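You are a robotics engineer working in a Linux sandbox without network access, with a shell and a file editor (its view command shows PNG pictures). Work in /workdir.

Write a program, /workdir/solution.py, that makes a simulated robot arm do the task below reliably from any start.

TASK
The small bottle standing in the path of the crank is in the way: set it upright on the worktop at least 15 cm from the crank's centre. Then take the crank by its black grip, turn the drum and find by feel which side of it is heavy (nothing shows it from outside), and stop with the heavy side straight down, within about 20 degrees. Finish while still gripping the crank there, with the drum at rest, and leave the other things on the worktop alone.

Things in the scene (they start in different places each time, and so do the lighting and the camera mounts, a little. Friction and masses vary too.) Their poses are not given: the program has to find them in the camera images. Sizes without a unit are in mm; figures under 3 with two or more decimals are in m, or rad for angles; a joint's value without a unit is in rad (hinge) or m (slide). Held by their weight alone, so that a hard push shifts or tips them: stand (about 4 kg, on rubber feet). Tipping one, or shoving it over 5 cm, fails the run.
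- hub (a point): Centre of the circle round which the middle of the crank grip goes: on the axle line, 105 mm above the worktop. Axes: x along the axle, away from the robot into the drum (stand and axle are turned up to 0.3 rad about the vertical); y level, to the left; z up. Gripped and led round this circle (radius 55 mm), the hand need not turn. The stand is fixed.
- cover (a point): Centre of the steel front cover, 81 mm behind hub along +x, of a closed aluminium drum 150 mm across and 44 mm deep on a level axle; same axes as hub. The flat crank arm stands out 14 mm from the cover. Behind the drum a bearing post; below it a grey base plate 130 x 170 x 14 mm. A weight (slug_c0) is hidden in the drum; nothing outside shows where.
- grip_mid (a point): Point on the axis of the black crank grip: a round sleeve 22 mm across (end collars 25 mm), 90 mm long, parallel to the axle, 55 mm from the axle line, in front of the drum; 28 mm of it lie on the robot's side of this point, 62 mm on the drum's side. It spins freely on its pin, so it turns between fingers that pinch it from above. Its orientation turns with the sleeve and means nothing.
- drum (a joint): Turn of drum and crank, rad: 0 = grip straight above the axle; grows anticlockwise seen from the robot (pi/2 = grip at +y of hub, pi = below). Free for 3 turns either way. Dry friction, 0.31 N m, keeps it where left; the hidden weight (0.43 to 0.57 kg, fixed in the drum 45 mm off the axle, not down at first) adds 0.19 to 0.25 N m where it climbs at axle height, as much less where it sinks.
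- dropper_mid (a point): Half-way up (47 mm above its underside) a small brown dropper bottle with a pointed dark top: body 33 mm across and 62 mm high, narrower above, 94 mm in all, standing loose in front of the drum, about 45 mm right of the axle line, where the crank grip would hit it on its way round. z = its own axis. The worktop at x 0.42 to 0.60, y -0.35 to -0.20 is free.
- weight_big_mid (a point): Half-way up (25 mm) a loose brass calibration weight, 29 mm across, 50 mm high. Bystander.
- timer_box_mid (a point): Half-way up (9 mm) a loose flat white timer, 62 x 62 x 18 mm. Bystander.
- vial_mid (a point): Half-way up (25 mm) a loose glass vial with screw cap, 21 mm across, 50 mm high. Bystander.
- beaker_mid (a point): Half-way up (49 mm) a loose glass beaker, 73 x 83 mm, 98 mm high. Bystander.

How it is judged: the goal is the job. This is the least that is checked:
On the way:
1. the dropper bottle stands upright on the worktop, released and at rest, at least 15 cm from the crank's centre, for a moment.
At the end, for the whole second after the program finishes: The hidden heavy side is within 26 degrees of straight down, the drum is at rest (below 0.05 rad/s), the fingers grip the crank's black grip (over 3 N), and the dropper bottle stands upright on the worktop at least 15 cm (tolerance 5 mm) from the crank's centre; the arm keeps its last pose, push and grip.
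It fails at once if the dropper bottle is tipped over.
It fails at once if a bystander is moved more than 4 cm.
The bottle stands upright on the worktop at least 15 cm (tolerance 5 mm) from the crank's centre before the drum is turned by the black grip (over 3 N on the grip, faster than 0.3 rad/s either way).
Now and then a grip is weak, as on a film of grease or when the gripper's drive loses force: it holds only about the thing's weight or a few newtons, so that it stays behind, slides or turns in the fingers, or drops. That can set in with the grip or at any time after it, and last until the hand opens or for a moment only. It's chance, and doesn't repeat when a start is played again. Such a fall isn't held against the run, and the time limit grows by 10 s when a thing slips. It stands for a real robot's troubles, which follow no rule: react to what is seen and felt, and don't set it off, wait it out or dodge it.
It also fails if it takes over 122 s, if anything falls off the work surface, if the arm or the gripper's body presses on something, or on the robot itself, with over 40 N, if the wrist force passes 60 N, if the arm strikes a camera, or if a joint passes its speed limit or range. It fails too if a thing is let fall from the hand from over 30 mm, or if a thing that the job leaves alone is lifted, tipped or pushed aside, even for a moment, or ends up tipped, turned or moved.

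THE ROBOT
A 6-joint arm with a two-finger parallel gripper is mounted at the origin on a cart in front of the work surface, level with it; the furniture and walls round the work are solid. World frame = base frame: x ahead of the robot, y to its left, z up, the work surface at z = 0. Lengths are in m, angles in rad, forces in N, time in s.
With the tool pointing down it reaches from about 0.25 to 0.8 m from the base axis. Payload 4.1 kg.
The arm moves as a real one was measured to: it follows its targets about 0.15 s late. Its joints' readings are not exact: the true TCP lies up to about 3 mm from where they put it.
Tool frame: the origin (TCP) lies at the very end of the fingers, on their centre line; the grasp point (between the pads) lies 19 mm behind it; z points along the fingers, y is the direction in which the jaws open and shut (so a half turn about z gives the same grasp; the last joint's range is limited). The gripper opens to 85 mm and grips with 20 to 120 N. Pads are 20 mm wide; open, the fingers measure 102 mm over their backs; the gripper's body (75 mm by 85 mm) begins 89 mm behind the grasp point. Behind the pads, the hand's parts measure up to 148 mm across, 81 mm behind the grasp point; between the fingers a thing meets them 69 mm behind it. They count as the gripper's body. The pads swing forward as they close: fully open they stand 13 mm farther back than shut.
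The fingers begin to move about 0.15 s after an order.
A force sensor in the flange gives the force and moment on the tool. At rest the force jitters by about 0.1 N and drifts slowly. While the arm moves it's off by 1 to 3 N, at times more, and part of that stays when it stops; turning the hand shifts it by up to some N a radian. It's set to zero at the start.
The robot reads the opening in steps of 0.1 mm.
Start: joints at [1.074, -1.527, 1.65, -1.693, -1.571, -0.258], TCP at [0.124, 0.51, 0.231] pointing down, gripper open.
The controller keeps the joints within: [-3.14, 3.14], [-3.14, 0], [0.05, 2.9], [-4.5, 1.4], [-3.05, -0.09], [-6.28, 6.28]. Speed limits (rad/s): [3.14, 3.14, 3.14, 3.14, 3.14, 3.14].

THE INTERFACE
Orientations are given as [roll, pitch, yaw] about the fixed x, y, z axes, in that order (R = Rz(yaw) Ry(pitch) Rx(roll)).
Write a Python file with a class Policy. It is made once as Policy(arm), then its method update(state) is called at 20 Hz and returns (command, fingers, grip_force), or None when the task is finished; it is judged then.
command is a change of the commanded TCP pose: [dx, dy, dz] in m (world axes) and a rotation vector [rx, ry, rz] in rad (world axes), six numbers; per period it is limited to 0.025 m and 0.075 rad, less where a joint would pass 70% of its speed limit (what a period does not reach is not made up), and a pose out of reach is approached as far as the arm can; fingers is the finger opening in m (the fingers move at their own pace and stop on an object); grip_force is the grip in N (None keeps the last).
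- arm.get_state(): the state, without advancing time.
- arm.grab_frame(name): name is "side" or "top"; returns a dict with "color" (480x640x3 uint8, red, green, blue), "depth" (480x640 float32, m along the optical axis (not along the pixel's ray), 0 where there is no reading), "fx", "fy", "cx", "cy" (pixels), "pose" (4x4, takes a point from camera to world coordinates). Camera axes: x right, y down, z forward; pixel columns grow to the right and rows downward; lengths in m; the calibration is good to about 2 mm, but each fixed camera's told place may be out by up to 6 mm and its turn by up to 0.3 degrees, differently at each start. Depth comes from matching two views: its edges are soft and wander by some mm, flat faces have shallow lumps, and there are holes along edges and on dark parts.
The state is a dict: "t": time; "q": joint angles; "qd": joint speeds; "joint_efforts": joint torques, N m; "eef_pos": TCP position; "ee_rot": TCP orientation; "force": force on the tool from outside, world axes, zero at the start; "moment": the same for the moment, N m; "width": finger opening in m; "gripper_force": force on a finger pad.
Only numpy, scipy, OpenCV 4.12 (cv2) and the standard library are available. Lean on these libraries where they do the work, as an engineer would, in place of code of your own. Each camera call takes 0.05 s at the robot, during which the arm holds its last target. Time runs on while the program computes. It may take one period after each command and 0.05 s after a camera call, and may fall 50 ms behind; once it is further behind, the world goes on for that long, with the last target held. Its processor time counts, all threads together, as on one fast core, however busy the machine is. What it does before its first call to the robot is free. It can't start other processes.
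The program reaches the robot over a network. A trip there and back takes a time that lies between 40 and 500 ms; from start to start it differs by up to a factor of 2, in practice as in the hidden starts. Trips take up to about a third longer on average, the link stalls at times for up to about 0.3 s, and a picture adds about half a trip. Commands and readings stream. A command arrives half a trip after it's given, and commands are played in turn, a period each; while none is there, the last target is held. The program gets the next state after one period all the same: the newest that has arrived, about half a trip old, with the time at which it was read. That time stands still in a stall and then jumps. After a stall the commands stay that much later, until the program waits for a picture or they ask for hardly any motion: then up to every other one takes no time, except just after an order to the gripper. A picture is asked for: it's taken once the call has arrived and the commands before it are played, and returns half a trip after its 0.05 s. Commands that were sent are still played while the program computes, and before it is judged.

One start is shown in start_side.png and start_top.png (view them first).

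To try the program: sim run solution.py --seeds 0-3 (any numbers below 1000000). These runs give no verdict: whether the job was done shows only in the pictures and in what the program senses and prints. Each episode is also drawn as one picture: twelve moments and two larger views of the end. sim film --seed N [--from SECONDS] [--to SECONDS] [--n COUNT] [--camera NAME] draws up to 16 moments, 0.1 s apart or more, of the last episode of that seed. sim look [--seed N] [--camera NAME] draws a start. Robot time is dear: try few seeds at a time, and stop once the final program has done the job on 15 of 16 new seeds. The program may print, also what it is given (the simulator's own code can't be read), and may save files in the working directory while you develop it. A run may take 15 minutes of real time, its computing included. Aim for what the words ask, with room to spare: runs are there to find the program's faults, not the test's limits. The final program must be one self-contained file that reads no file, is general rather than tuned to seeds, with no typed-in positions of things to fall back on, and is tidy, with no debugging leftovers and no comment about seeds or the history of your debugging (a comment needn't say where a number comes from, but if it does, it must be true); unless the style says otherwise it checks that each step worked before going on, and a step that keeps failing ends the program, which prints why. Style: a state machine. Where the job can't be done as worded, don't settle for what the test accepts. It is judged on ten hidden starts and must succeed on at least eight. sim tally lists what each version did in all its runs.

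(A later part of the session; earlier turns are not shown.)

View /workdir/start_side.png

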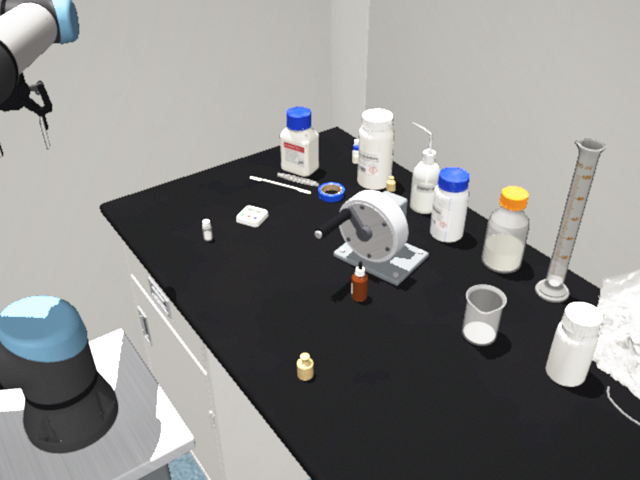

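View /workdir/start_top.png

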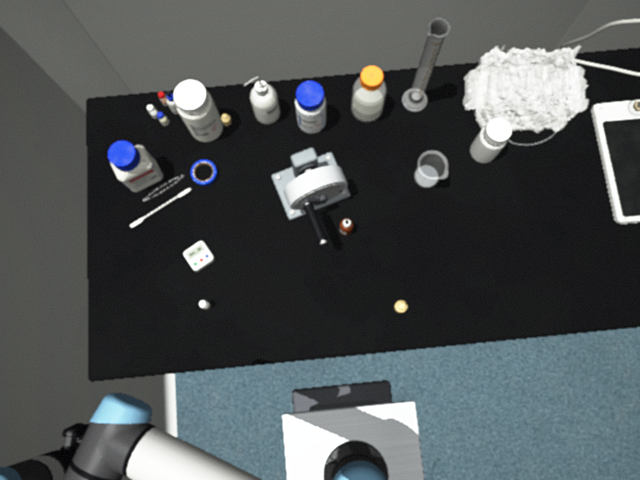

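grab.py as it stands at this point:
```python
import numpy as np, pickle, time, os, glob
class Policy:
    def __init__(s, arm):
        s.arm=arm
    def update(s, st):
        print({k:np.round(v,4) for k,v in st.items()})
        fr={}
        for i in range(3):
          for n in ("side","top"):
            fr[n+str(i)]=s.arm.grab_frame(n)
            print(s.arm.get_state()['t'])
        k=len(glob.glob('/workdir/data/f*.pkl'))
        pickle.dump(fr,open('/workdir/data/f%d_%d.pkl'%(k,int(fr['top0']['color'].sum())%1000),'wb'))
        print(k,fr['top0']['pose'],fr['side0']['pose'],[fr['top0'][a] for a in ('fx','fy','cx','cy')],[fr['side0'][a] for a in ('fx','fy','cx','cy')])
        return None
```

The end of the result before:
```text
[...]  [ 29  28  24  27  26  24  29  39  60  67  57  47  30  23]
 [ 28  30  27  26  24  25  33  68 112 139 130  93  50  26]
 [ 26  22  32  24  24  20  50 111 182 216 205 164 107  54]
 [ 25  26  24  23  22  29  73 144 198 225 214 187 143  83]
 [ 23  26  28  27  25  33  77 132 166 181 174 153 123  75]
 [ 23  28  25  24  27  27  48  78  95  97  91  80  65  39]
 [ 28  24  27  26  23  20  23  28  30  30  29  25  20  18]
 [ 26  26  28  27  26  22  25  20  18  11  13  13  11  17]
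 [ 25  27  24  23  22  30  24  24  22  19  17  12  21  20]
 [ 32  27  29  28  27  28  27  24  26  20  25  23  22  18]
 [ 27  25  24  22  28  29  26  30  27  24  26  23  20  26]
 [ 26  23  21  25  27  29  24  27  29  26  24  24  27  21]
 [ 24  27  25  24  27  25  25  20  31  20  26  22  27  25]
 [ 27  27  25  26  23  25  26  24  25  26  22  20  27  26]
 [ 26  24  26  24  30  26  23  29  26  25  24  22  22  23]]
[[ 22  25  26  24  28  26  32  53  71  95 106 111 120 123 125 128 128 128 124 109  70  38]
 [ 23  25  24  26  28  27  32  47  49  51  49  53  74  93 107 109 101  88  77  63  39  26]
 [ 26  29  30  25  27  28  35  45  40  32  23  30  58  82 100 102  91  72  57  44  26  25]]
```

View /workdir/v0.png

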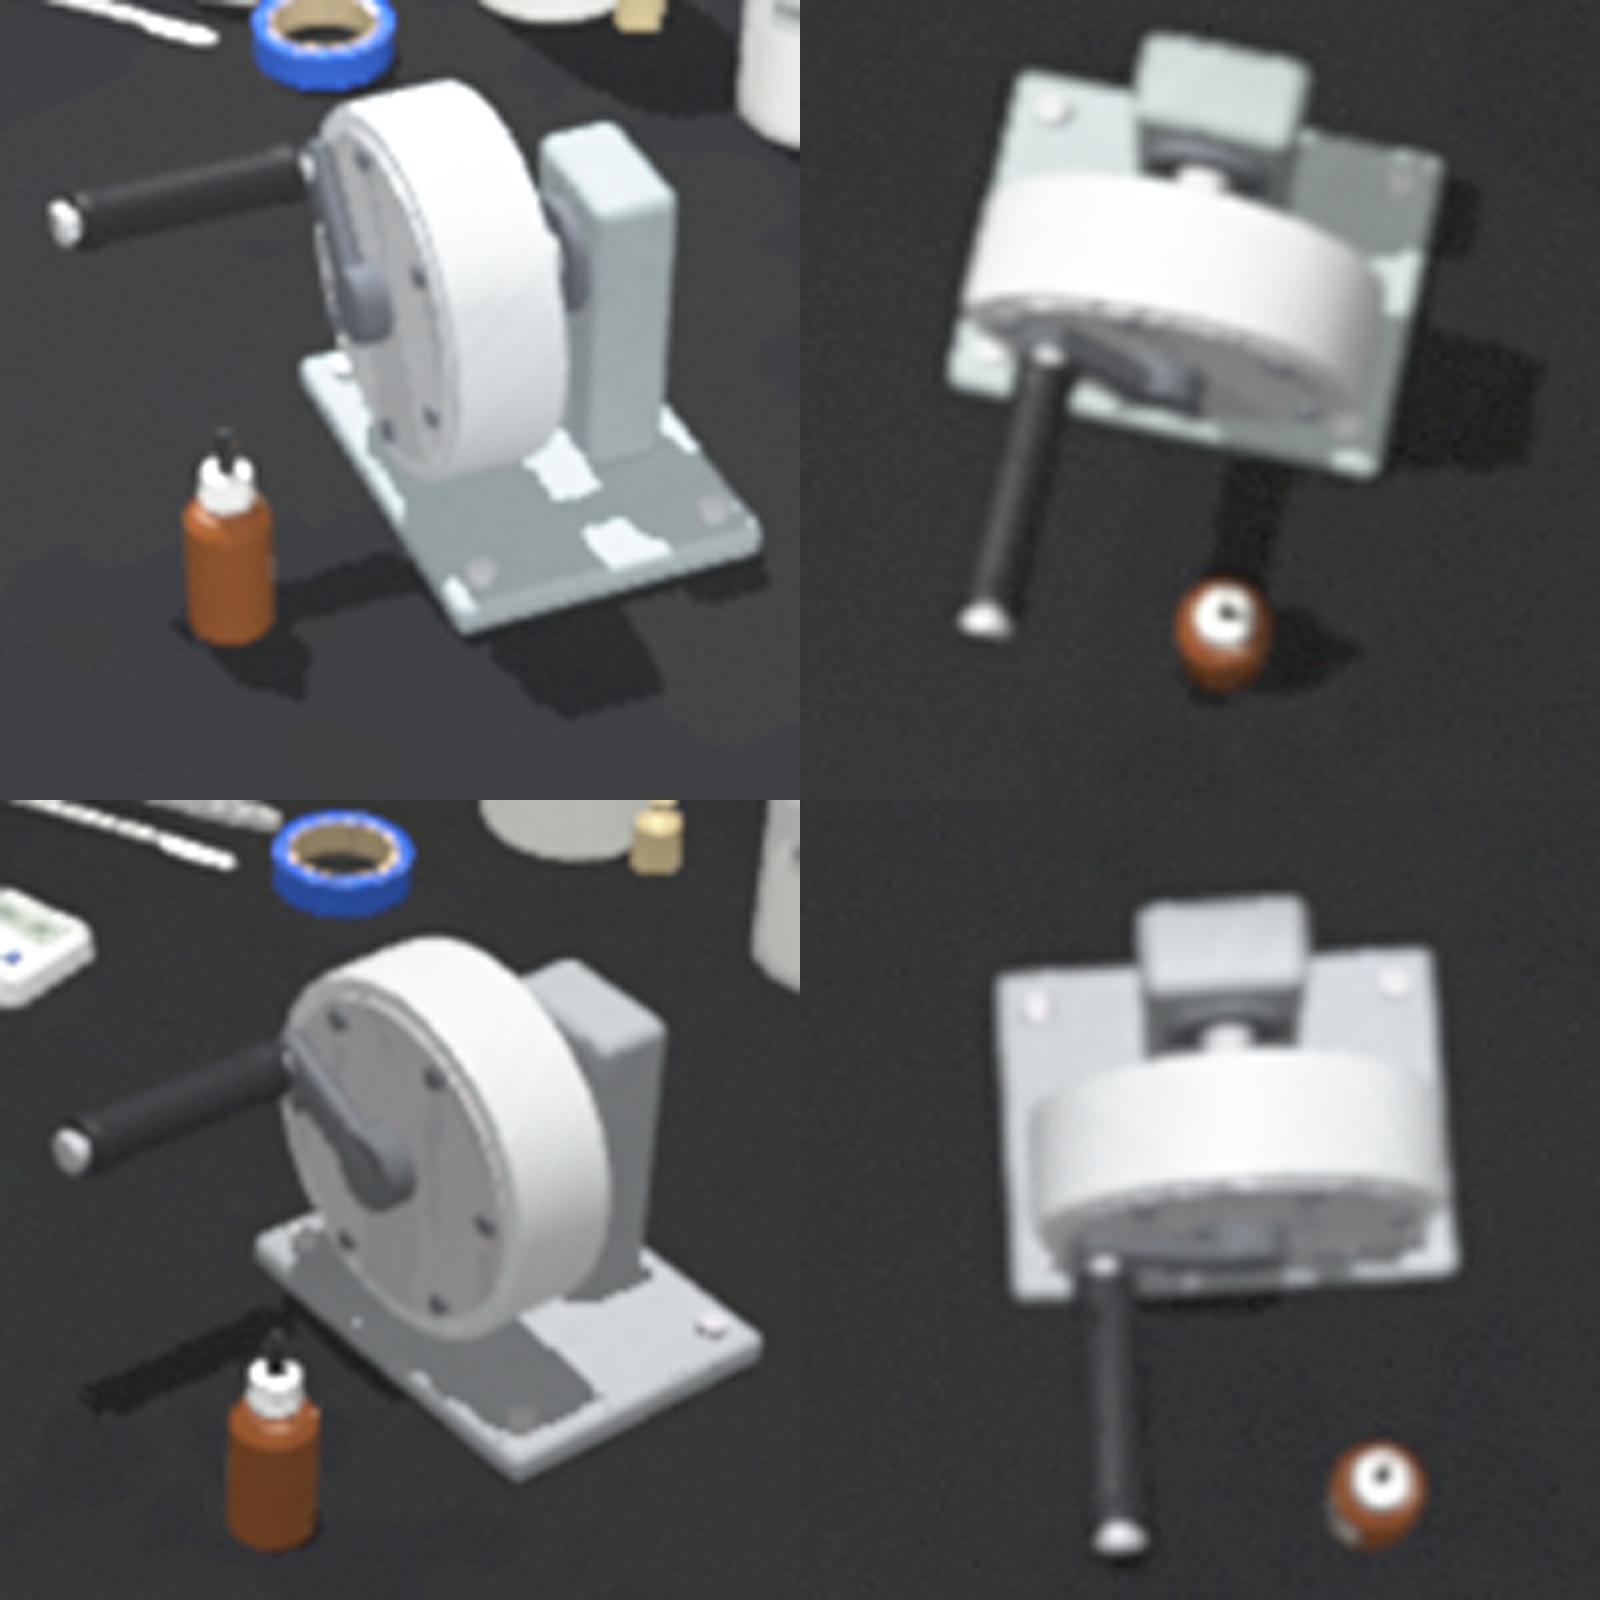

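```bash
cd /workdir; cat > percep.py <<'E'
import cv2
import numpy as np
from scipy import ndimage
from scipy.optimize import least_squares
from scipy.spatial.transform import Rotation

# Sizes of the things, in the hub's axes.
HUB_Z = 0.105
CRANK_R = 0.055
GRIP_R = 0.011
DRUM_R = 0.075
DRUM_X = (0.081, 0.125)
PLATE = [(0.065, 0.195), (-0.085, 0.085), (-0.105, -0.091)]
POST = [(0.145, 0.180), (-0.03, 0.03), (-0.091, 0.035)]
CAP_X = -0.031
BOTTLE_R = 0.0165
COLLAR_Z = 0.075


def rot_z(yaw):
    return Rotation.from_euler("z", yaw).as_matrix()


def box(limits):
    return np.array(np.meshgrid(*limits)).reshape(3, -1).T


def ring(radius, count=40):
    a = np.linspace(0, 2 * np.pi, count, endpoint=False)
    return radius * np.c_[np.cos(a), np.sin(a)]


def stand_solids():
    drum = np.vstack([np.c_[np.full(40, x), ring(DRUM_R)] for x in DRUM_X])
    return [drum, box(PLATE), box(POST)]


def bottle_solid():
    return np.vstack([np.c_[ring(r, 20), np.full(20, z)] for r, z in BOTTLE_PROFILE])

BOTTLE_PROFILE=[(0.0155,0),(BOTTLE_R,0.003),(BOTTLE_R,0.056),(0.011,0.064)]

def on_crank(angle, x=0.0):
    """A point of the grip's axis, in the hub's axes."""
    angle = np.asarray(angle, float)
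    return np.stack([np.full(angle.shape, x), CRANK_R * np.sin(angle), CRANK_R * np.cos(angle)], -1)


def sample(image, uv):
    return ndimage.map_coordinates(image, [uv[..., 1], uv[..., 0]], order=1, mode="nearest")


class View:
    """One picture, with a correction (shift, turn) of the camera's told pose."""

    def __init__(self, frame, correction=None):
        self.told = frame["pose"]
        self.focal = np.array([frame["fx"], frame["fy"]])
        self.centre = np.array([frame["cx"], frame["cy"]])
        self.color = frame["color"].astype(np.float32)
        self.grey = self.color.mean(-1)
        self.depth = frame["depth"]
        self.correct(np.zeros(6) if correction is None else correction)

    def correct(self, correction):
        self.correction = np.array(correction)
        self.origin = self.told[:3, 3] + correction[:3]
        self.axes = cv2.Rodrigues(self.correction[3:])[0] @ self.told[:3, :3]

    def project(self, points):
        p = (points - self.origin) @ self.axes
        return p[..., :2] / p[..., 2:] * self.focal + self.centre

    def rays(self, uv):
        xy = (uv - self.centre) / self.focal
        return np.concatenate([xy, np.ones_like(xy[..., :1])], -1) @ self.axes.T

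    def at_height(self, uv, z):
        ray = self.rays(uv)
        return self.origin + ray * (z - self.origin[2]) / ray[..., 2:]

    def cloud(self, step=1):
        v, u = np.nonzero(self.depth[::step, ::step] > 0)
        v, u = v * step, u * step
        return self.origin + self.rays(np.c_[u, v]) * self.depth[v, u, None], self.grey[v, u]

    def fit_worktop(self):
        """Slopes and height of the worktop's depth readings, and its brightness."""
        points, grey = self.cloud(3)
        keep = (abs(points[:, 2]) < 0.025) & (points[:, 0] > 0.3) & (abs(points[:, 1]) < 0.6)
        self.dark = np.median(grey[keep])
        points = points[keep & (grey < self.dark + 25)]
        self.middle = np.r_[points[:, :2].mean(0), 0.0]
        design = np.c_[points[:, :2] - self.middle[:2], np.ones(len(points))]
        self.plane = least_squares(lambda c: design @ c - points[:, 2], np.zeros(3), lambda c: design,
                                   loss="cauchy", f_scale=0.006).x

    def pose_errors(self):
        """The correction, in units of what is likely and of what the worktop's depth shows."""
        shift, turn = self.correction[:3], self.correction[3:]
        rise = shift[2] + np.cross(turn, self.middle - self.told[:3, 3])[2]
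        left = self.plane + [-turn[1], turn[0], rise]
        return np.r_[shift / 0.0035, turn / 0.003, left / [0.0012, 0.0008, 0.004]]

    def edges(self, image, low, around, reach):
        """Sub-pixel places and outward normals of the edges between something bright and the worktop."""
        smooth = cv2.GaussianBlur(image, (0, 0), 0.6)
        gx, gy = (cv2.Sobel(smooth, cv2.CV_32F, *d) for d in ((1, 0), (0, 1)))
        v, u = np.nonzero(cv2.Canny(gx.astype(np.int16), gy.astype(np.int16), 60, 90, L2gradient=True))
        near = np.hypot(u - around[0], v - around[1]) < reach
        u, v = u[near], v[near]
        size = np.hypot(gx, gy)
        uv = np.c_[u, v].astype(float)
        normal = -np.c_[gx[v, u], gy[v, u]] / size[v, u, None]
        a, b, c = (sample(size, uv + k * normal) for k in (-1, 0, 1))
        uv += normal * np.clip((a - c) / (2 * np.minimum(a - 2 * b + c, -1e-3)), -1, 1)[:, None]
        outer = sample(image, uv + 2.5 * normal) < low
        return uv[outer], normal[outer]

    def outline_distance(self, solids, uv):
        """Signed distance in pixels from the outline of convex solids, and its normal there."""
        best, best_normal = np.full(len(uv), np.inf), np.zeros((len(uv), 2))
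        for solid in solids:
            corners = self.project(solid)
            corners = corners[cv2.convexHull(corners.astype(np.float32), returnPoints=False)[:, 0]]
            sides = np.roll(corners, -1, 0) - corners
            normals = sides[:, ::-1] * [1, -1] / np.linalg.norm(sides, axis=1, keepdims=True)
            distances = uv @ normals.T - (corners * normals).sum(1)
            distance = distances.max(1)
            closer = distance < best
            best[closer], best_normal[closer] = distance[closer], normals[distances.argmax(1)][closer]
        return best, best_normal

    def on_outline(self, solids, edges, gate):
        uv, normal = edges
        distance, expected = self.outline_distance(solids, uv)
        return uv[(abs(distance) < gate) & ((normal * expected).sum(1) > 0.85)]

    def spot(self, uv, radius=4):
        """Centre of the bright spot near uv, or None."""
        for _ in range(3):
            v, u = np.mgrid[-radius:radius + 1, -radius:radius + 1]
            grid = np.stack([u, v], -1) + uv
            level = sample(self.grey, grid) - self.dark
            if level.max() < 50:
                return None
            weight = np.clip(level / level.max() - 0.25, 0, 0.35)
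            uv = (grid * weight[..., None]).sum((0, 1)) / weight.sum()
        return uv


def place(points, stand):
    """Hub axes to world, for a stand at (x, y, yaw)."""
    c, s = np.cos(stand[2]), np.sin(stand[2])
    return points @ np.array([[c, s, 0], [-s, c, 0], [0, 0, 1]]) + [stand[0], stand[1], HUB_Z]


def search_stand(top):
    """Rough (x, y, yaw) of the stand: match its shape to a height map of the worktop."""
    cell, low, shape = 0.005, np.array([0.25, -0.5]), (140, 200)
    points, _ = top.cloud()
    index = np.round((points[:, :2] - low) / cell).astype(int)
    inside = ((index >= 0) & (index < shape)).all(1)
    heights = np.zeros(shape, np.float32)
    np.maximum.at(heights, tuple(index[inside].T), np.clip(points[inside, 2] - top.plane[2], 0, 0.3))
    half = 20
    grid = np.stack(np.mgrid[-half:half + 1, -half:half + 1], -1) * cell
    middle = np.mean(DRUM_X)
    found = []
    for yaw in np.arange(-0.36, 0.37, 0.06):
        x, y = np.moveaxis(grid @ rot_z(yaw)[:2, :2] + [middle, 0], -1, 0)
        model = np.zeros(x.shape, np.float32)
        model[(x > POST[0][0]) & (x < POST[0][1]) & (abs(y) < POST[1][1])] = HUB_Z + POST[2][1]
        drum = (x > DRUM_X[0]) & (x < DRUM_X[1]) & (abs(y) < DRUM_R)
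        model[drum] = HUB_Z + np.sqrt(DRUM_R ** 2 - y[drum] ** 2)
        cost, _, where, _ = cv2.minMaxLoc(cv2.matchTemplate(heights, model, cv2.TM_SQDIFF))
        xy = low + (np.array(where[::-1]) + half) * cell - middle * rot_z(yaw)[:2, 0]
        found.append((cost / (model ** 2).sum(), *xy, yaw))
    return np.array(min(found)[1:]), min(found)[0]


def fit_stand(views, stand):
    """Fit the stand's pose and both cameras' corrections to the stand's outlines."""
    SOL=stand_solids()
    edges = [v.edges(v.grey, v.dark + 25, v.project(place(np.array([0.12, 0, -0.03]), stand)), 90) for v in views]

    def solids_at(p):
        for i, view in enumerate(views):
            view.correct(p[3 + 6 * i:9 + 6 * i])
        return [place(s, p) for s in SOL]

    def residuals(p):
        solids = solids_at(p)
        misses = np.concatenate([v.outline_distance(solids, uv)[0] for v, uv in zip(views, matches)])
        misses = np.sign(misses) * np.sqrt(np.log1p((misses / scale) ** 2))
        return np.r_[misses, np.concatenate([v.pose_errors() for v in views])]

    p = np.r_[stand, np.zeros(6 * len(views))]
    for gate, scale in ((12, 4.0), (5, 1.5), (2, 0.8)):
        solids = solids_at(p)
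        matches = [v.on_outline(solids, e, gate) for v, e in zip(views, edges)]
        p = least_squares(residuals, p, x_scale=0.003, max_nfev=8).x
    solids = solids_at(p)
    return p[:3], [v.on_outline(solids, e, 1.5) for v, e in zip(views, edges)]
E
cat > t1.py <<'E'
import percep,pickle,glob,time
from percep import *
np.set_printoptions(precision=4,suppress=True,linewidth=200)
D=[];rows=[]
for fn in sorted(glob.glob('data/f*.pkl')):
    fr=pickle.load(open(fn,'rb'));t=time.time()
    V=[View(fr['side0']),View(fr['top0'])]
    for v in V:v.fit_worktop()
    s0,c=search_stand(V[1]);s,m=fit_stand(V,s0)
    print(s0,round(c,2),s,[len(a) for a in m],round(time.time()-t,2));print('   ',V[0].pose_errors().round(1),V[1].pose_errors().round(1))
    D.append((V,s))
# shape calibration
def setshape(g):
    percep.PLATE[:]=[(g[0],g[0]+.13),(-.085,.085),(-.105+g[5],-.091+g[6])]
    percep.POST[:]=[(g[1],g[2]),(-g[3],g[3]),(-.091,g[4])]
    percep.DRUM_X=(.081+g[8],.125+g[9])
g=np.array([.065,.145,.18,.03,.035,0,0,0,0,0])
P=[np.r_[s,V[0].correction,V[1].correction] for V,s in D]
for gate,sc in((8,3),(4,1),(2,.6)):
    setshape(g);M=[]
    for (V,s),p in zip(D,P):
        V[0].correct(p[3:9]);V[1].correct(p[9:]);sol=[place(a,p) for a in stand_solids()]
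        M.append([v.on_outline(sol,v.edges(v.grey,v.dark+25,v.project(place(np.array([.12,0,-.03]),s)),90),gate) for v in V])
    def res(x):
        setshape(x[:10]);out=[x[[5,6,8,9]]/[.001,.001,.0001,.001]];S=stand_solids()
        for i,(V,s) in enumerate(D):
            p=x[10+15*i:25+15*i];V[0].correct(p[3:9]);V[1].correct(p[9:]);sol=[place(a,p) for a in S]
            for v,uv in zip(V,M[i]):
                d=v.outline_distance(sol,uv)[0]-x[7]*100;out+=[np.sign(d)*np.sqrt(np.log1p((d/sc)**2)),v.pose_errors()]
        return np.concatenate(out)
    r=least_squares(res,np.r_[g,np.concatenate(P)],x_scale=.003,max_nfev=12);g=r.x[:10];P=r.x[10:].reshape(-1,15);print(g,r.cost,len(r.fun))
res(r.x)
for i,(V,s) in enumerate(D):
    print(P[i][:3],V[0].pose_errors().round(1),V[1].pose_errors().round(1));row=[]
    for v,uv in zip(V,M[i]):
        c=v.project(place(np.array([.08,0,-.03]),P[i])).astype(int)-70
        im=cv2.resize(v.color[c[1]:c[1]+140,c[0]:c[0]+140,::-1].astype(np.uint8),None,fx=4,fy=4,interpolation=cv2.INTER_CUBIC)
        for a in stand_solids():
            cv2.polylines(im,[cv2.convexHull(((v.project(place(a,P[i]))-c+.5)*4).astype(np.int32))],True,(0,255,0))
        for q in (uv-c+.5)*4: cv2.circle(im,tuple(q.astype(int)),1,(0,0,255))
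        row.append(im)
    rows.append(np.vstack(row))
cv2.imwrite('v0.png',np.hstack(rows[1:5]))
E
python3 t1.py
```

View /workdir/v0.png

```text
[ 0.5137  0.0384 -0.18  ] 0.49 [ 0.5296  0.0449 -0.2386] [224, 219] 0.23
    [-0.3 -1.2  2.1 -1.4  1.4 -0.7  0.5  1.   1.6] [ 0.3  1.2  0.3 -0.5  0.9  0.7  0.1  0.8  1.7]
[ 0.55    0.0395 -0.24  ] 0.58 [ 0.5679  0.046  -0.296 ] [272, 224] 0.24
    [-0.4 -1.6  3.4 -0.6 -1.  -0.2 -0.4  0.9  1. ] [ 0.4  1.6  1.1  0.1  0.   0.  -0.1  0.8  0.6]
[0.5287 0.1316 0.18  ] 0.48 [0.5535 0.1212 0.2688] [225, 225] 0.23
    [-1.2 -1.3  3.6  0.2  0.2  0.6  1.   0.9  1.8] [ 1.2  1.3  1.8 -1.2 -0.5 -0.1  0.1  0.7  1.9]
[ 0.4922 -0.0062  0.06  ] 0.4 [0.512  0.0083 0.0464] [223, 223] 0.22
    [-0.8 -1.9  2.8  1.5  0.8  0.4  1.1 -0.1  2.4] [ 0.8  1.9  0.4  1.5 -0.2 -0.4 -0.2  0.3  3.2]
[ 0.5716  0.0954 -0.3   ] 0.47 [ 0.5921  0.0895 -0.2566] [231, 210] 0.21
    [-1.3 -1.6  3.8 -0.9 -0.8  0.4 -0.1  1.   2.2] [ 1.3  1.6  2.4  0.2 -0.8  0.   0.2  0.5  2.2]
[ 0.5587  0.1334 -0.18  ] 0.54 [ 0.5786  0.1343 -0.1266] [138, 200] 0.22
    [-0.9 -2.1  1.8 -0.9  0.6 -0.6  0.7  0.3  3. ] [ 0.9  2.1  2.7  0.2 -0.2  0.7  0.3  0.6  2.6]
[ 0.0773  0.1593  0.1895  0.0292  0.0353  0.0015 -0.0018 -0.0036  0.     -0.0007] 139.39937376115088 3328
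[ 0.0787  0.1608  0.1905  0.0288  0.0351  0.0023 -0.0033 -0.0015  0.     -0.0002] 224.8144105619093 3318
[ 0.079   0.1611  0.1907  0.0289  0.0349  0.0018 -0.0038 -0.0014  0.     -0.0001] 393.7639365499752 3292
[ 0.5137  0.0456 -0.2458] [ 0.1 -0.5  0.7 -1.6  1.5 -0.   0.4  0.2  0.2] [-0.1  0.5 -2.3 -0.5  0.8 -0.2  0.4  0.6 -0.6]
[ 0.5501  0.0435 -0.2936] [ 0.3  0.2  0.6 -0.8 -1.1 -0.4 -0.   0.1 -1.5] [-0.3 -0.2 -2.1 -0.  -0.1  0.2  0.2  0.2 -2.2]
[0.5369 0.1114 0.2726] [-0.7  0.   1.8  0.   0.5  0.4  0.2  0.2  0.1] [ 0.7 -0.  -1.  -1.3 -0.6  0.1  0.4  0.2 -0.5]
[0.4964 0.002  0.0518] [-0.4 -0.5  0.9  1.4  0.9 -0.   0.9 -0.4  0.6] [ 0.4  0.5 -2.4  1.3 -0.5  0.2  0.5 -0.2  0.9]
[ 0.5756  0.0872 -0.2501] [-0.9 -0.3  1.8 -1.  -0.9  0.4  0.1  0.4  0.4] [ 0.9  0.3  0.1  0.1 -0.9  0.2  0.4  0.1  0.3]
[ 0.5634  0.133  -0.1273] [-0.7 -1.3  1.9 -0.8  0.5 -0.5  0.9  0.7  3.1] [ 0.7  1.3  0.8  0.1 -0.3  0.7  0.5  0.4  0.9]
```

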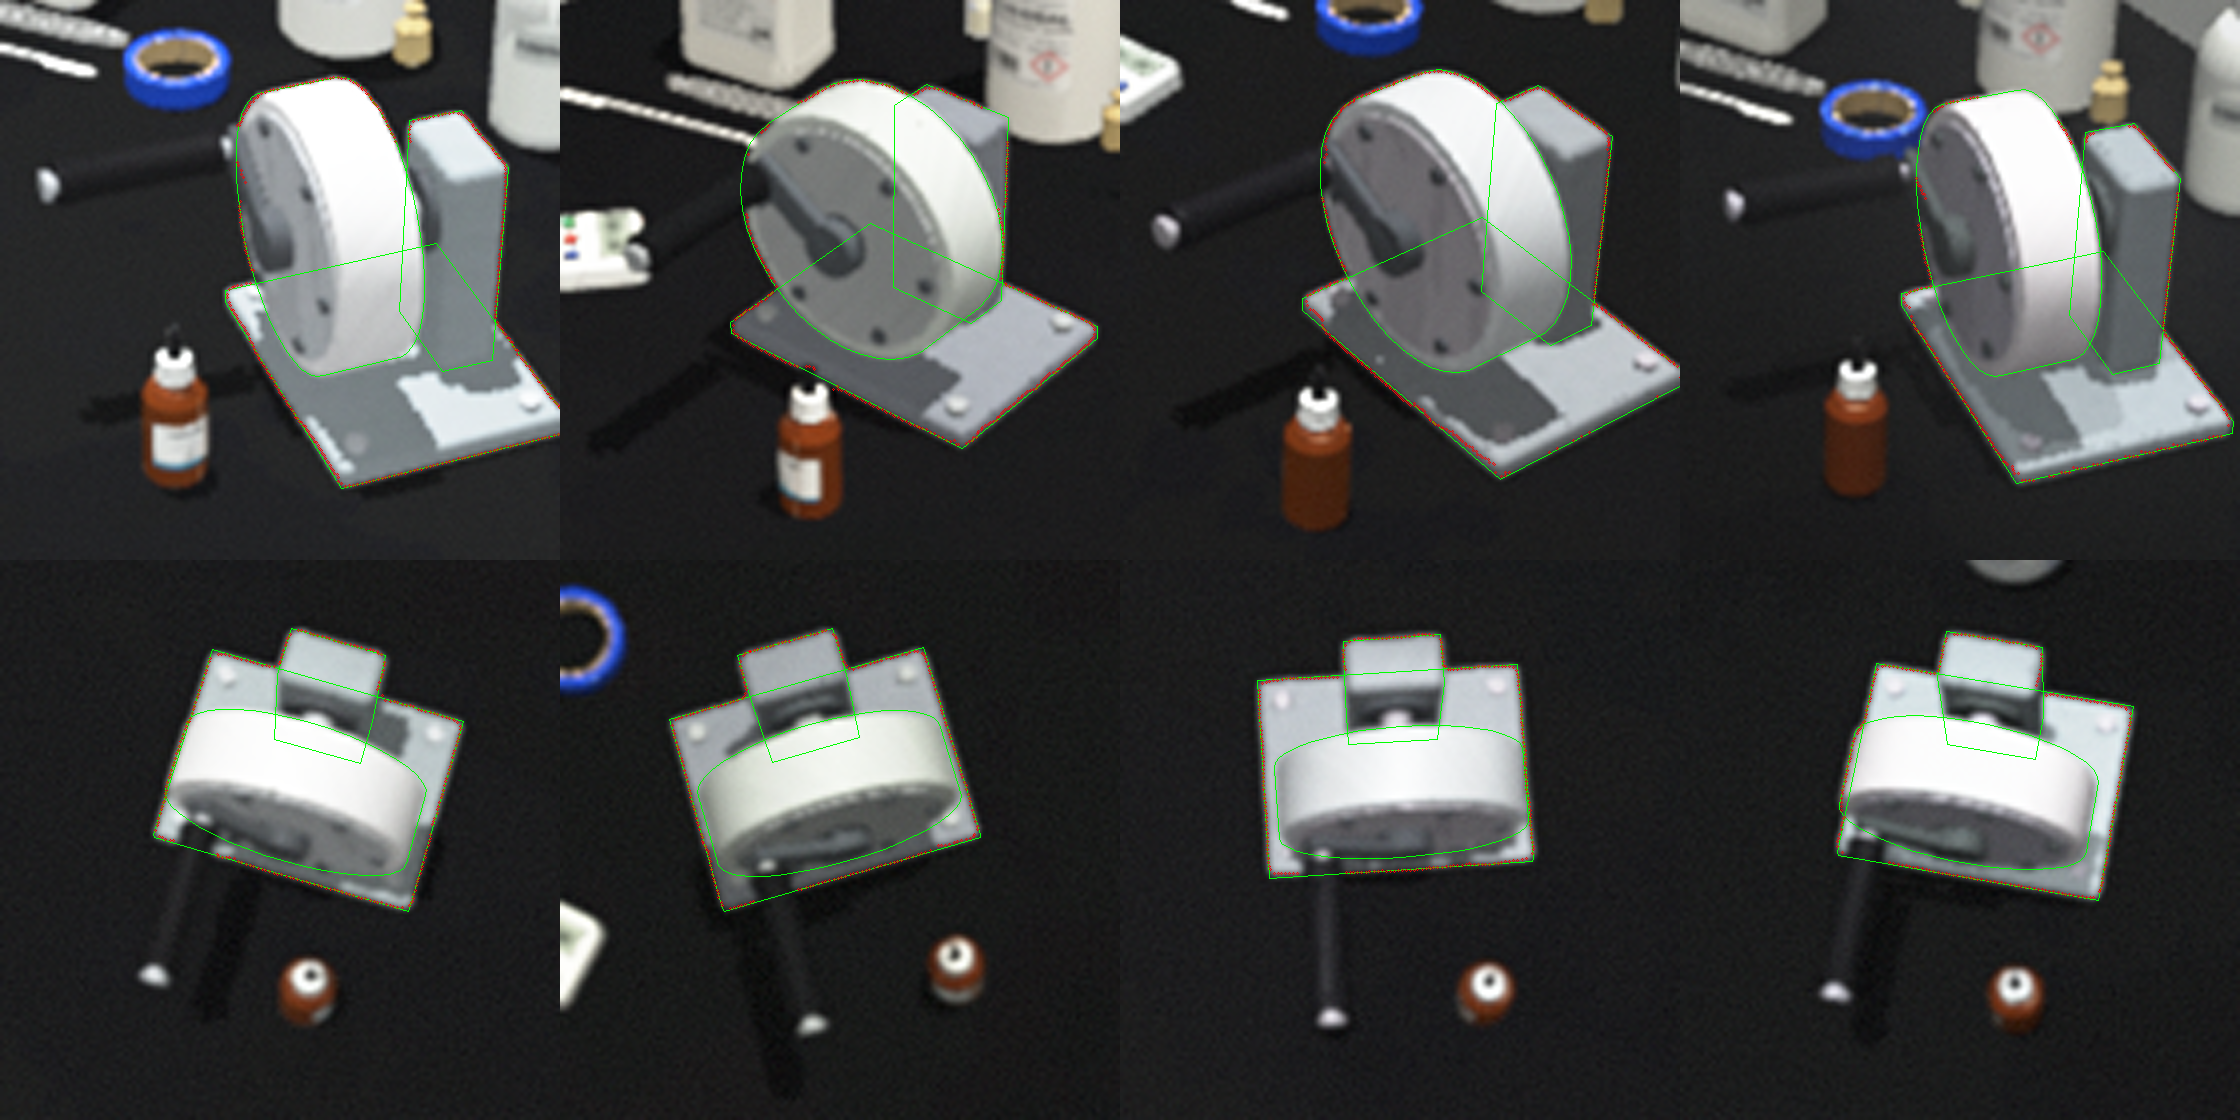

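```bash
cd /workdir; python3 - <<'E'
s=open('percep.py').read()
s=s.replace("PLATE = [(0.065, 0.195), (-0.085, 0.085), (-0.105, -0.091)]","PLATE = [(0.079, 0.209), (-0.085, 0.085), (-0.104, -0.092)]").replace("POST = [(0.145, 0.180), (-0.03, 0.03), (-0.091, 0.035)]","POST = [(0.161, 0.191), (-0.029, 0.029), (-0.091, 0.035)]")
s=s.replace("""        misses = np.concatenate([v.outline_distance(solids, uv)[0] for v, uv in zip(views, matches)])
        misses = np.sign(misses) * np.sqrt(np.log1p((misses / scale) ** 2))
        return np.r_[misses, np.concatenate([v.pose_errors() for v in views])]

    p = np.r_[stand, np.zeros(6 * len(views))]""","""        misses = np.concatenate([v.outline_distance(solids, uv)[0] - b for v, uv, b in zip(views, matches,p[-2:])])
        misses = np.sign(misses) * np.sqrt(np.log1p((misses / scale) ** 2))
        return np.r_[misses, np.concatenate([v.pose_errors() for v in views]),p[-2:]/.3]

    p = np.r_[stand, np.zeros(7 * len(views))]""").replace("x_scale=0.003, max_nfev=8","x_scale='jac', max_nfev=12").replace("return p[:3], [v","print(p[-2:]);return p[:3], [v")
open('percep.py','w').write(s)
E
cat > t2.py <<'E'
import percep,pickle,glob,time
from percep import *
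np.set_printoptions(precision=4,suppress=True,linewidth=200)
rows=[]
def tri(V,uvs):
    A=np.zeros((3,3));b=np.zeros(3);Ms=[]
    for v,uv in zip(V,uvs):
        d=v.rays(uv);d/=np.linalg.norm(d);M=np.eye(3)-np.outer(d,d);A+=M;b+=M@v.origin
    p=np.linalg.solve(A,b);return p,np.linalg.norm(M@(p-v.origin))*2e3
for fn in sorted(glob.glob('data/f*.pkl')):
  fr=pickle.load(open(fn,'rb'))
  for k in '01':
    V=[View(fr['side'+k]),View(fr['top'+k])]
    for v in V:v.fit_worktop()
    s0,c=search_stand(V[1]);s,m=fit_stand(V,s0)
    print(s0,round(c,2),s,[len(a) for a in m]);print('   ',V[0].pose_errors().round(1),V[1].pose_errors().round(1))
    a=np.arange(0,6.28,.02);P=place(on_crank(a,CAP_X),s)
    sc=np.minimum(*[sample(cv2.GaussianBlur(v.grey,(0,0),1),v.project(P)) for v in V]);i=sc.argmax()
    uvs=[v.spot(v.project(P[i])) for v in V];p,e=tri(V,uvs);q=(p-[s[0],s[1],HUB_Z])@rot_z(s[2])
    print('    cap',a[i],q,np.hypot(*q[1:]),np.arctan2(q[1],q[2]),round(e,1))
    top=V[1];c=top.color;br=((c[...,0]-c[...,2]>25)&(c[...,0]>1.5*c[...,1]))
    vv,uu=np.nonzero(br);W=top.at_height(np.c_[uu,vv],.055);W=W[np.linalg.norm(W[:,:2]-s[:2],axis=1)<.12].mean(0);W[2]=.075
    uvs=[v.spot(v.project(W),7) for v in V];p,e=tri(V,uvs);print('    collar',(p-[s[0],s[1],0])@rot_z(s[2]),round(e,1))
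  row=[]
  for v,uv in zip(V,m):
        c=v.project(place(np.array([.07,0,-.03]),s)).astype(int)-70
        im=cv2.resize(v.color[c[1]:c[1]+140,c[0]:c[0]+140,::-1].astype(np.uint8),None,fx=4,fy=4,interpolation=cv2.INTER_CUBIC)
        for a in [place(a,s) for a in stand_solids()]+[bottle_solid()+[p[0],p[1],0]]:
            cv2.polylines(im,[cv2.convexHull(((v.project(a)-c+.5)*4).astype(np.int32))],True,(0,255,0))
        for q in (uv-c+.5)*4: cv2.circle(im,tuple(q.astype(int)),1,(0,0,255))
        row.append(im)
  rows.append(np.vstack(row))
cv2.imwrite('v0.png',np.hstack([rows[0],rows[2],rows[5]]))
E
python3 t2.py
```

View /workdir/v0.png

```text
[-0.4682 -0.0733]
[ 0.5137  0.0384 -0.18  ] 0.49 [ 0.5136  0.0441 -0.2465] [353, 218]
    [ 0.4 -0.1 -0.2 -1.6  1.1 -0.1  1.2  0.2 -0.5] [-0.4  0.1 -1.1 -0.5  0.8 -0.3  0.4  0.4  0.5]
    cap 0.78 [-0.0325  0.0383  0.039 ] 0.05471287064524914 0.7764424412262099 0.1
    collar [ 0.0004 -0.0406  0.063 ] 0.3
[-0.4737 -0.0721]
[ 0.5087  0.0384 -0.18  ] 0.47 [ 0.5134  0.044  -0.2468] [351, 218]
    [ 0.3 -0.3 -0.4 -1.5  1.1 -0.1  1.1  0.  -0.4] [-0.3  0.3 -1.  -0.7  0.9 -0.3  0.5  0.5  0.5]
    cap 0.78 [-0.0325  0.0383  0.039 ] 0.054653765140782226 0.7774281761789509 0.1
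    collar [ 0.0004 -0.0406  0.063 ] 0.3
[-0.3144  0.0029]
[ 0.5516  0.0454 -0.3   ] 0.62 [ 0.5515  0.0436 -0.2946] [348, 224]
    [ 0.5  0.   0.5 -0.8 -1.4 -0.3  0.8  0.1 -1.5] [-0.5 -0.  -0.2 -0.  -0.1 -0.   0.3  0.2 -0.5]
    cap 1.02 [-0.0329  0.0463  0.0296] 0.05499136165736878 1.0017920740880621 0.5
    collar [ 0.005  -0.0377  0.0645] 0.4
[-0.3336  0.0071]
[ 0.5516  0.0454 -0.3   ] 0.57 [ 0.5498  0.0428 -0.2942] [345, 223]
    [ 0.4  0.1  0.7 -1.2 -1.2 -0.2  0.9  0.2 -1.5] [-0.4 -0.1 -0.2 -0.1  0.3 -0.1  0.6  0.2 -0.5]
    cap 1.02 [-0.0327  0.0465  0.0295] 0.055048938211179385 1.0056244835796897 0.6
    collar [ 0.0051 -0.0376  0.0645] 0.4
[-0.4915 -0.1432]
[0.525  0.1205 0.24  ] 0.5 [0.5357 0.11   0.2702] [302, 225]
    [-0.2  0.4  0.8  0.1  0.3  0.6  0.8  0.4 -0.7] [ 0.2 -0.4 -0.2 -1.3 -0.6 -0.3  0.3  0.2  0.2]
    cap 0.98 [-0.0344  0.0479  0.0293] 0.05620611794799029 1.0214019350981043 5.0
    collar [-0.004  -0.0468  0.0647] 1.1
[-0.4638 -0.136 ]
[0.53   0.1205 0.24  ] 0.52 [0.537  0.1107 0.2711] [300, 226]
    [-0.4  0.4  0.6  0.1 -0.3  0.7  0.3  0.4 -0.6] [ 0.4 -0.4 -0.2 -1.2 -0.7 -0.3  0.3  0.2  0.2]
    cap 1.0 [-0.0345  0.0481  0.0287] 0.055998301836944736 1.033301702405944 5.2
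    collar [-0.004  -0.0467  0.0645] 1.1
[-0.4965 -0.1419]
[ 0.4922 -0.0062  0.06  ] 0.42 [0.4944 0.     0.0492] [294, 223]
    [ 0.2 -0.  -0.5  1.4  0.6  0.2  1.4 -0.3 -0.5] [-0.2  0.  -1.6  1.3 -0.4 -0.3  0.2 -0.3  1.5]
    cap 1.12 [-0.0325  0.0501  0.0234] 0.055252930306841794 1.1342597468340305 0.1
    collar [-0.0094 -0.0467  0.0654] 0.8
[-0.4797 -0.1374]
[0.492 0.005 0.   ] 0.48 [ 0.4955 -0.0002  0.05  ] [290, 223]
    [ 0.1 -0.  -0.6  1.3  0.3  0.1  1.  -0.3 -0.5] [-0.1  0.  -1.6  1.3 -0.6 -0.2  0.1 -0.3  1.6]
    cap 1.12 [-0.0325  0.0502  0.0233] 0.055311086961515224 1.1367228454123788 0.2
    collar [-0.0095 -0.0466  0.0653] 1.0
[-0.5892 -0.2776]
[ 0.565   0.0845 -0.24  ] 0.5 [ 0.5733  0.0849 -0.2511] [261, 220]
    [-0.4  0.3  0.5 -1.1 -1.1  0.4  0.5  0.3 -0.7] [ 0.4 -0.3 -0.2  0.1 -0.9  0.   0.3  0.1 -0. ]
    cap 1.28 [-0.0323  0.0537  0.015 ] 0.055751542957651126 1.2984353309879086 0.7
    collar [ 0.0011 -0.0465  0.063 ] 0.4
[-0.5923 -0.2761]
[ 0.565   0.0845 -0.24  ] 0.52 [ 0.5727  0.0847 -0.2504] [261, 221]
    [-0.7  0.3  0.4 -1.2 -1.4  0.5  0.1  0.4 -0.7] [ 0.7 -0.3 -0.2  0.1 -0.5  0.1  0.6  0.1 -0.1]
    cap 1.28 [-0.0321  0.0539  0.0147] 0.05586271739534583 1.3040771293077063 0.9
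    collar [ 0.0011 -0.0464  0.0629] 0.5
[-0.7927 -0.3668]
[ 0.5587  0.1334 -0.18  ] 0.57 [ 0.5581  0.127  -0.1289] [213, 212]
    [ 0.2  0.1 -0.7 -1.   0.5 -0.4  0.9  0.2  0.8] [-0.2 -0.1 -0.3  0.1 -0.1  0.3  0.1  0.1 -0. ]
    cap 0.62 [-0.0328  0.0294  0.0458] 0.054446429075287815 0.5707802036731453 1.8
    collar [-0.0109 -0.0469  0.0632] 0.8
[-0.7832 -0.3663]
[ 0.5587  0.1334 -0.18  ] 0.62 [ 0.5581  0.1272 -0.129 ] [214, 212]
    [ 0.2  0.  -0.8 -0.7  0.6 -0.4  0.9  0.1  0.7] [-0.2 -0.  -0.3 -0.  -0.2  0.3  0.1  0.2 -0. ]
    cap 0.62 [-0.0328  0.0294  0.0459] 0.05451423831043451 0.5700601573622338 1.8
    collar [-0.0109 -0.0469  0.0632] 0.8
```

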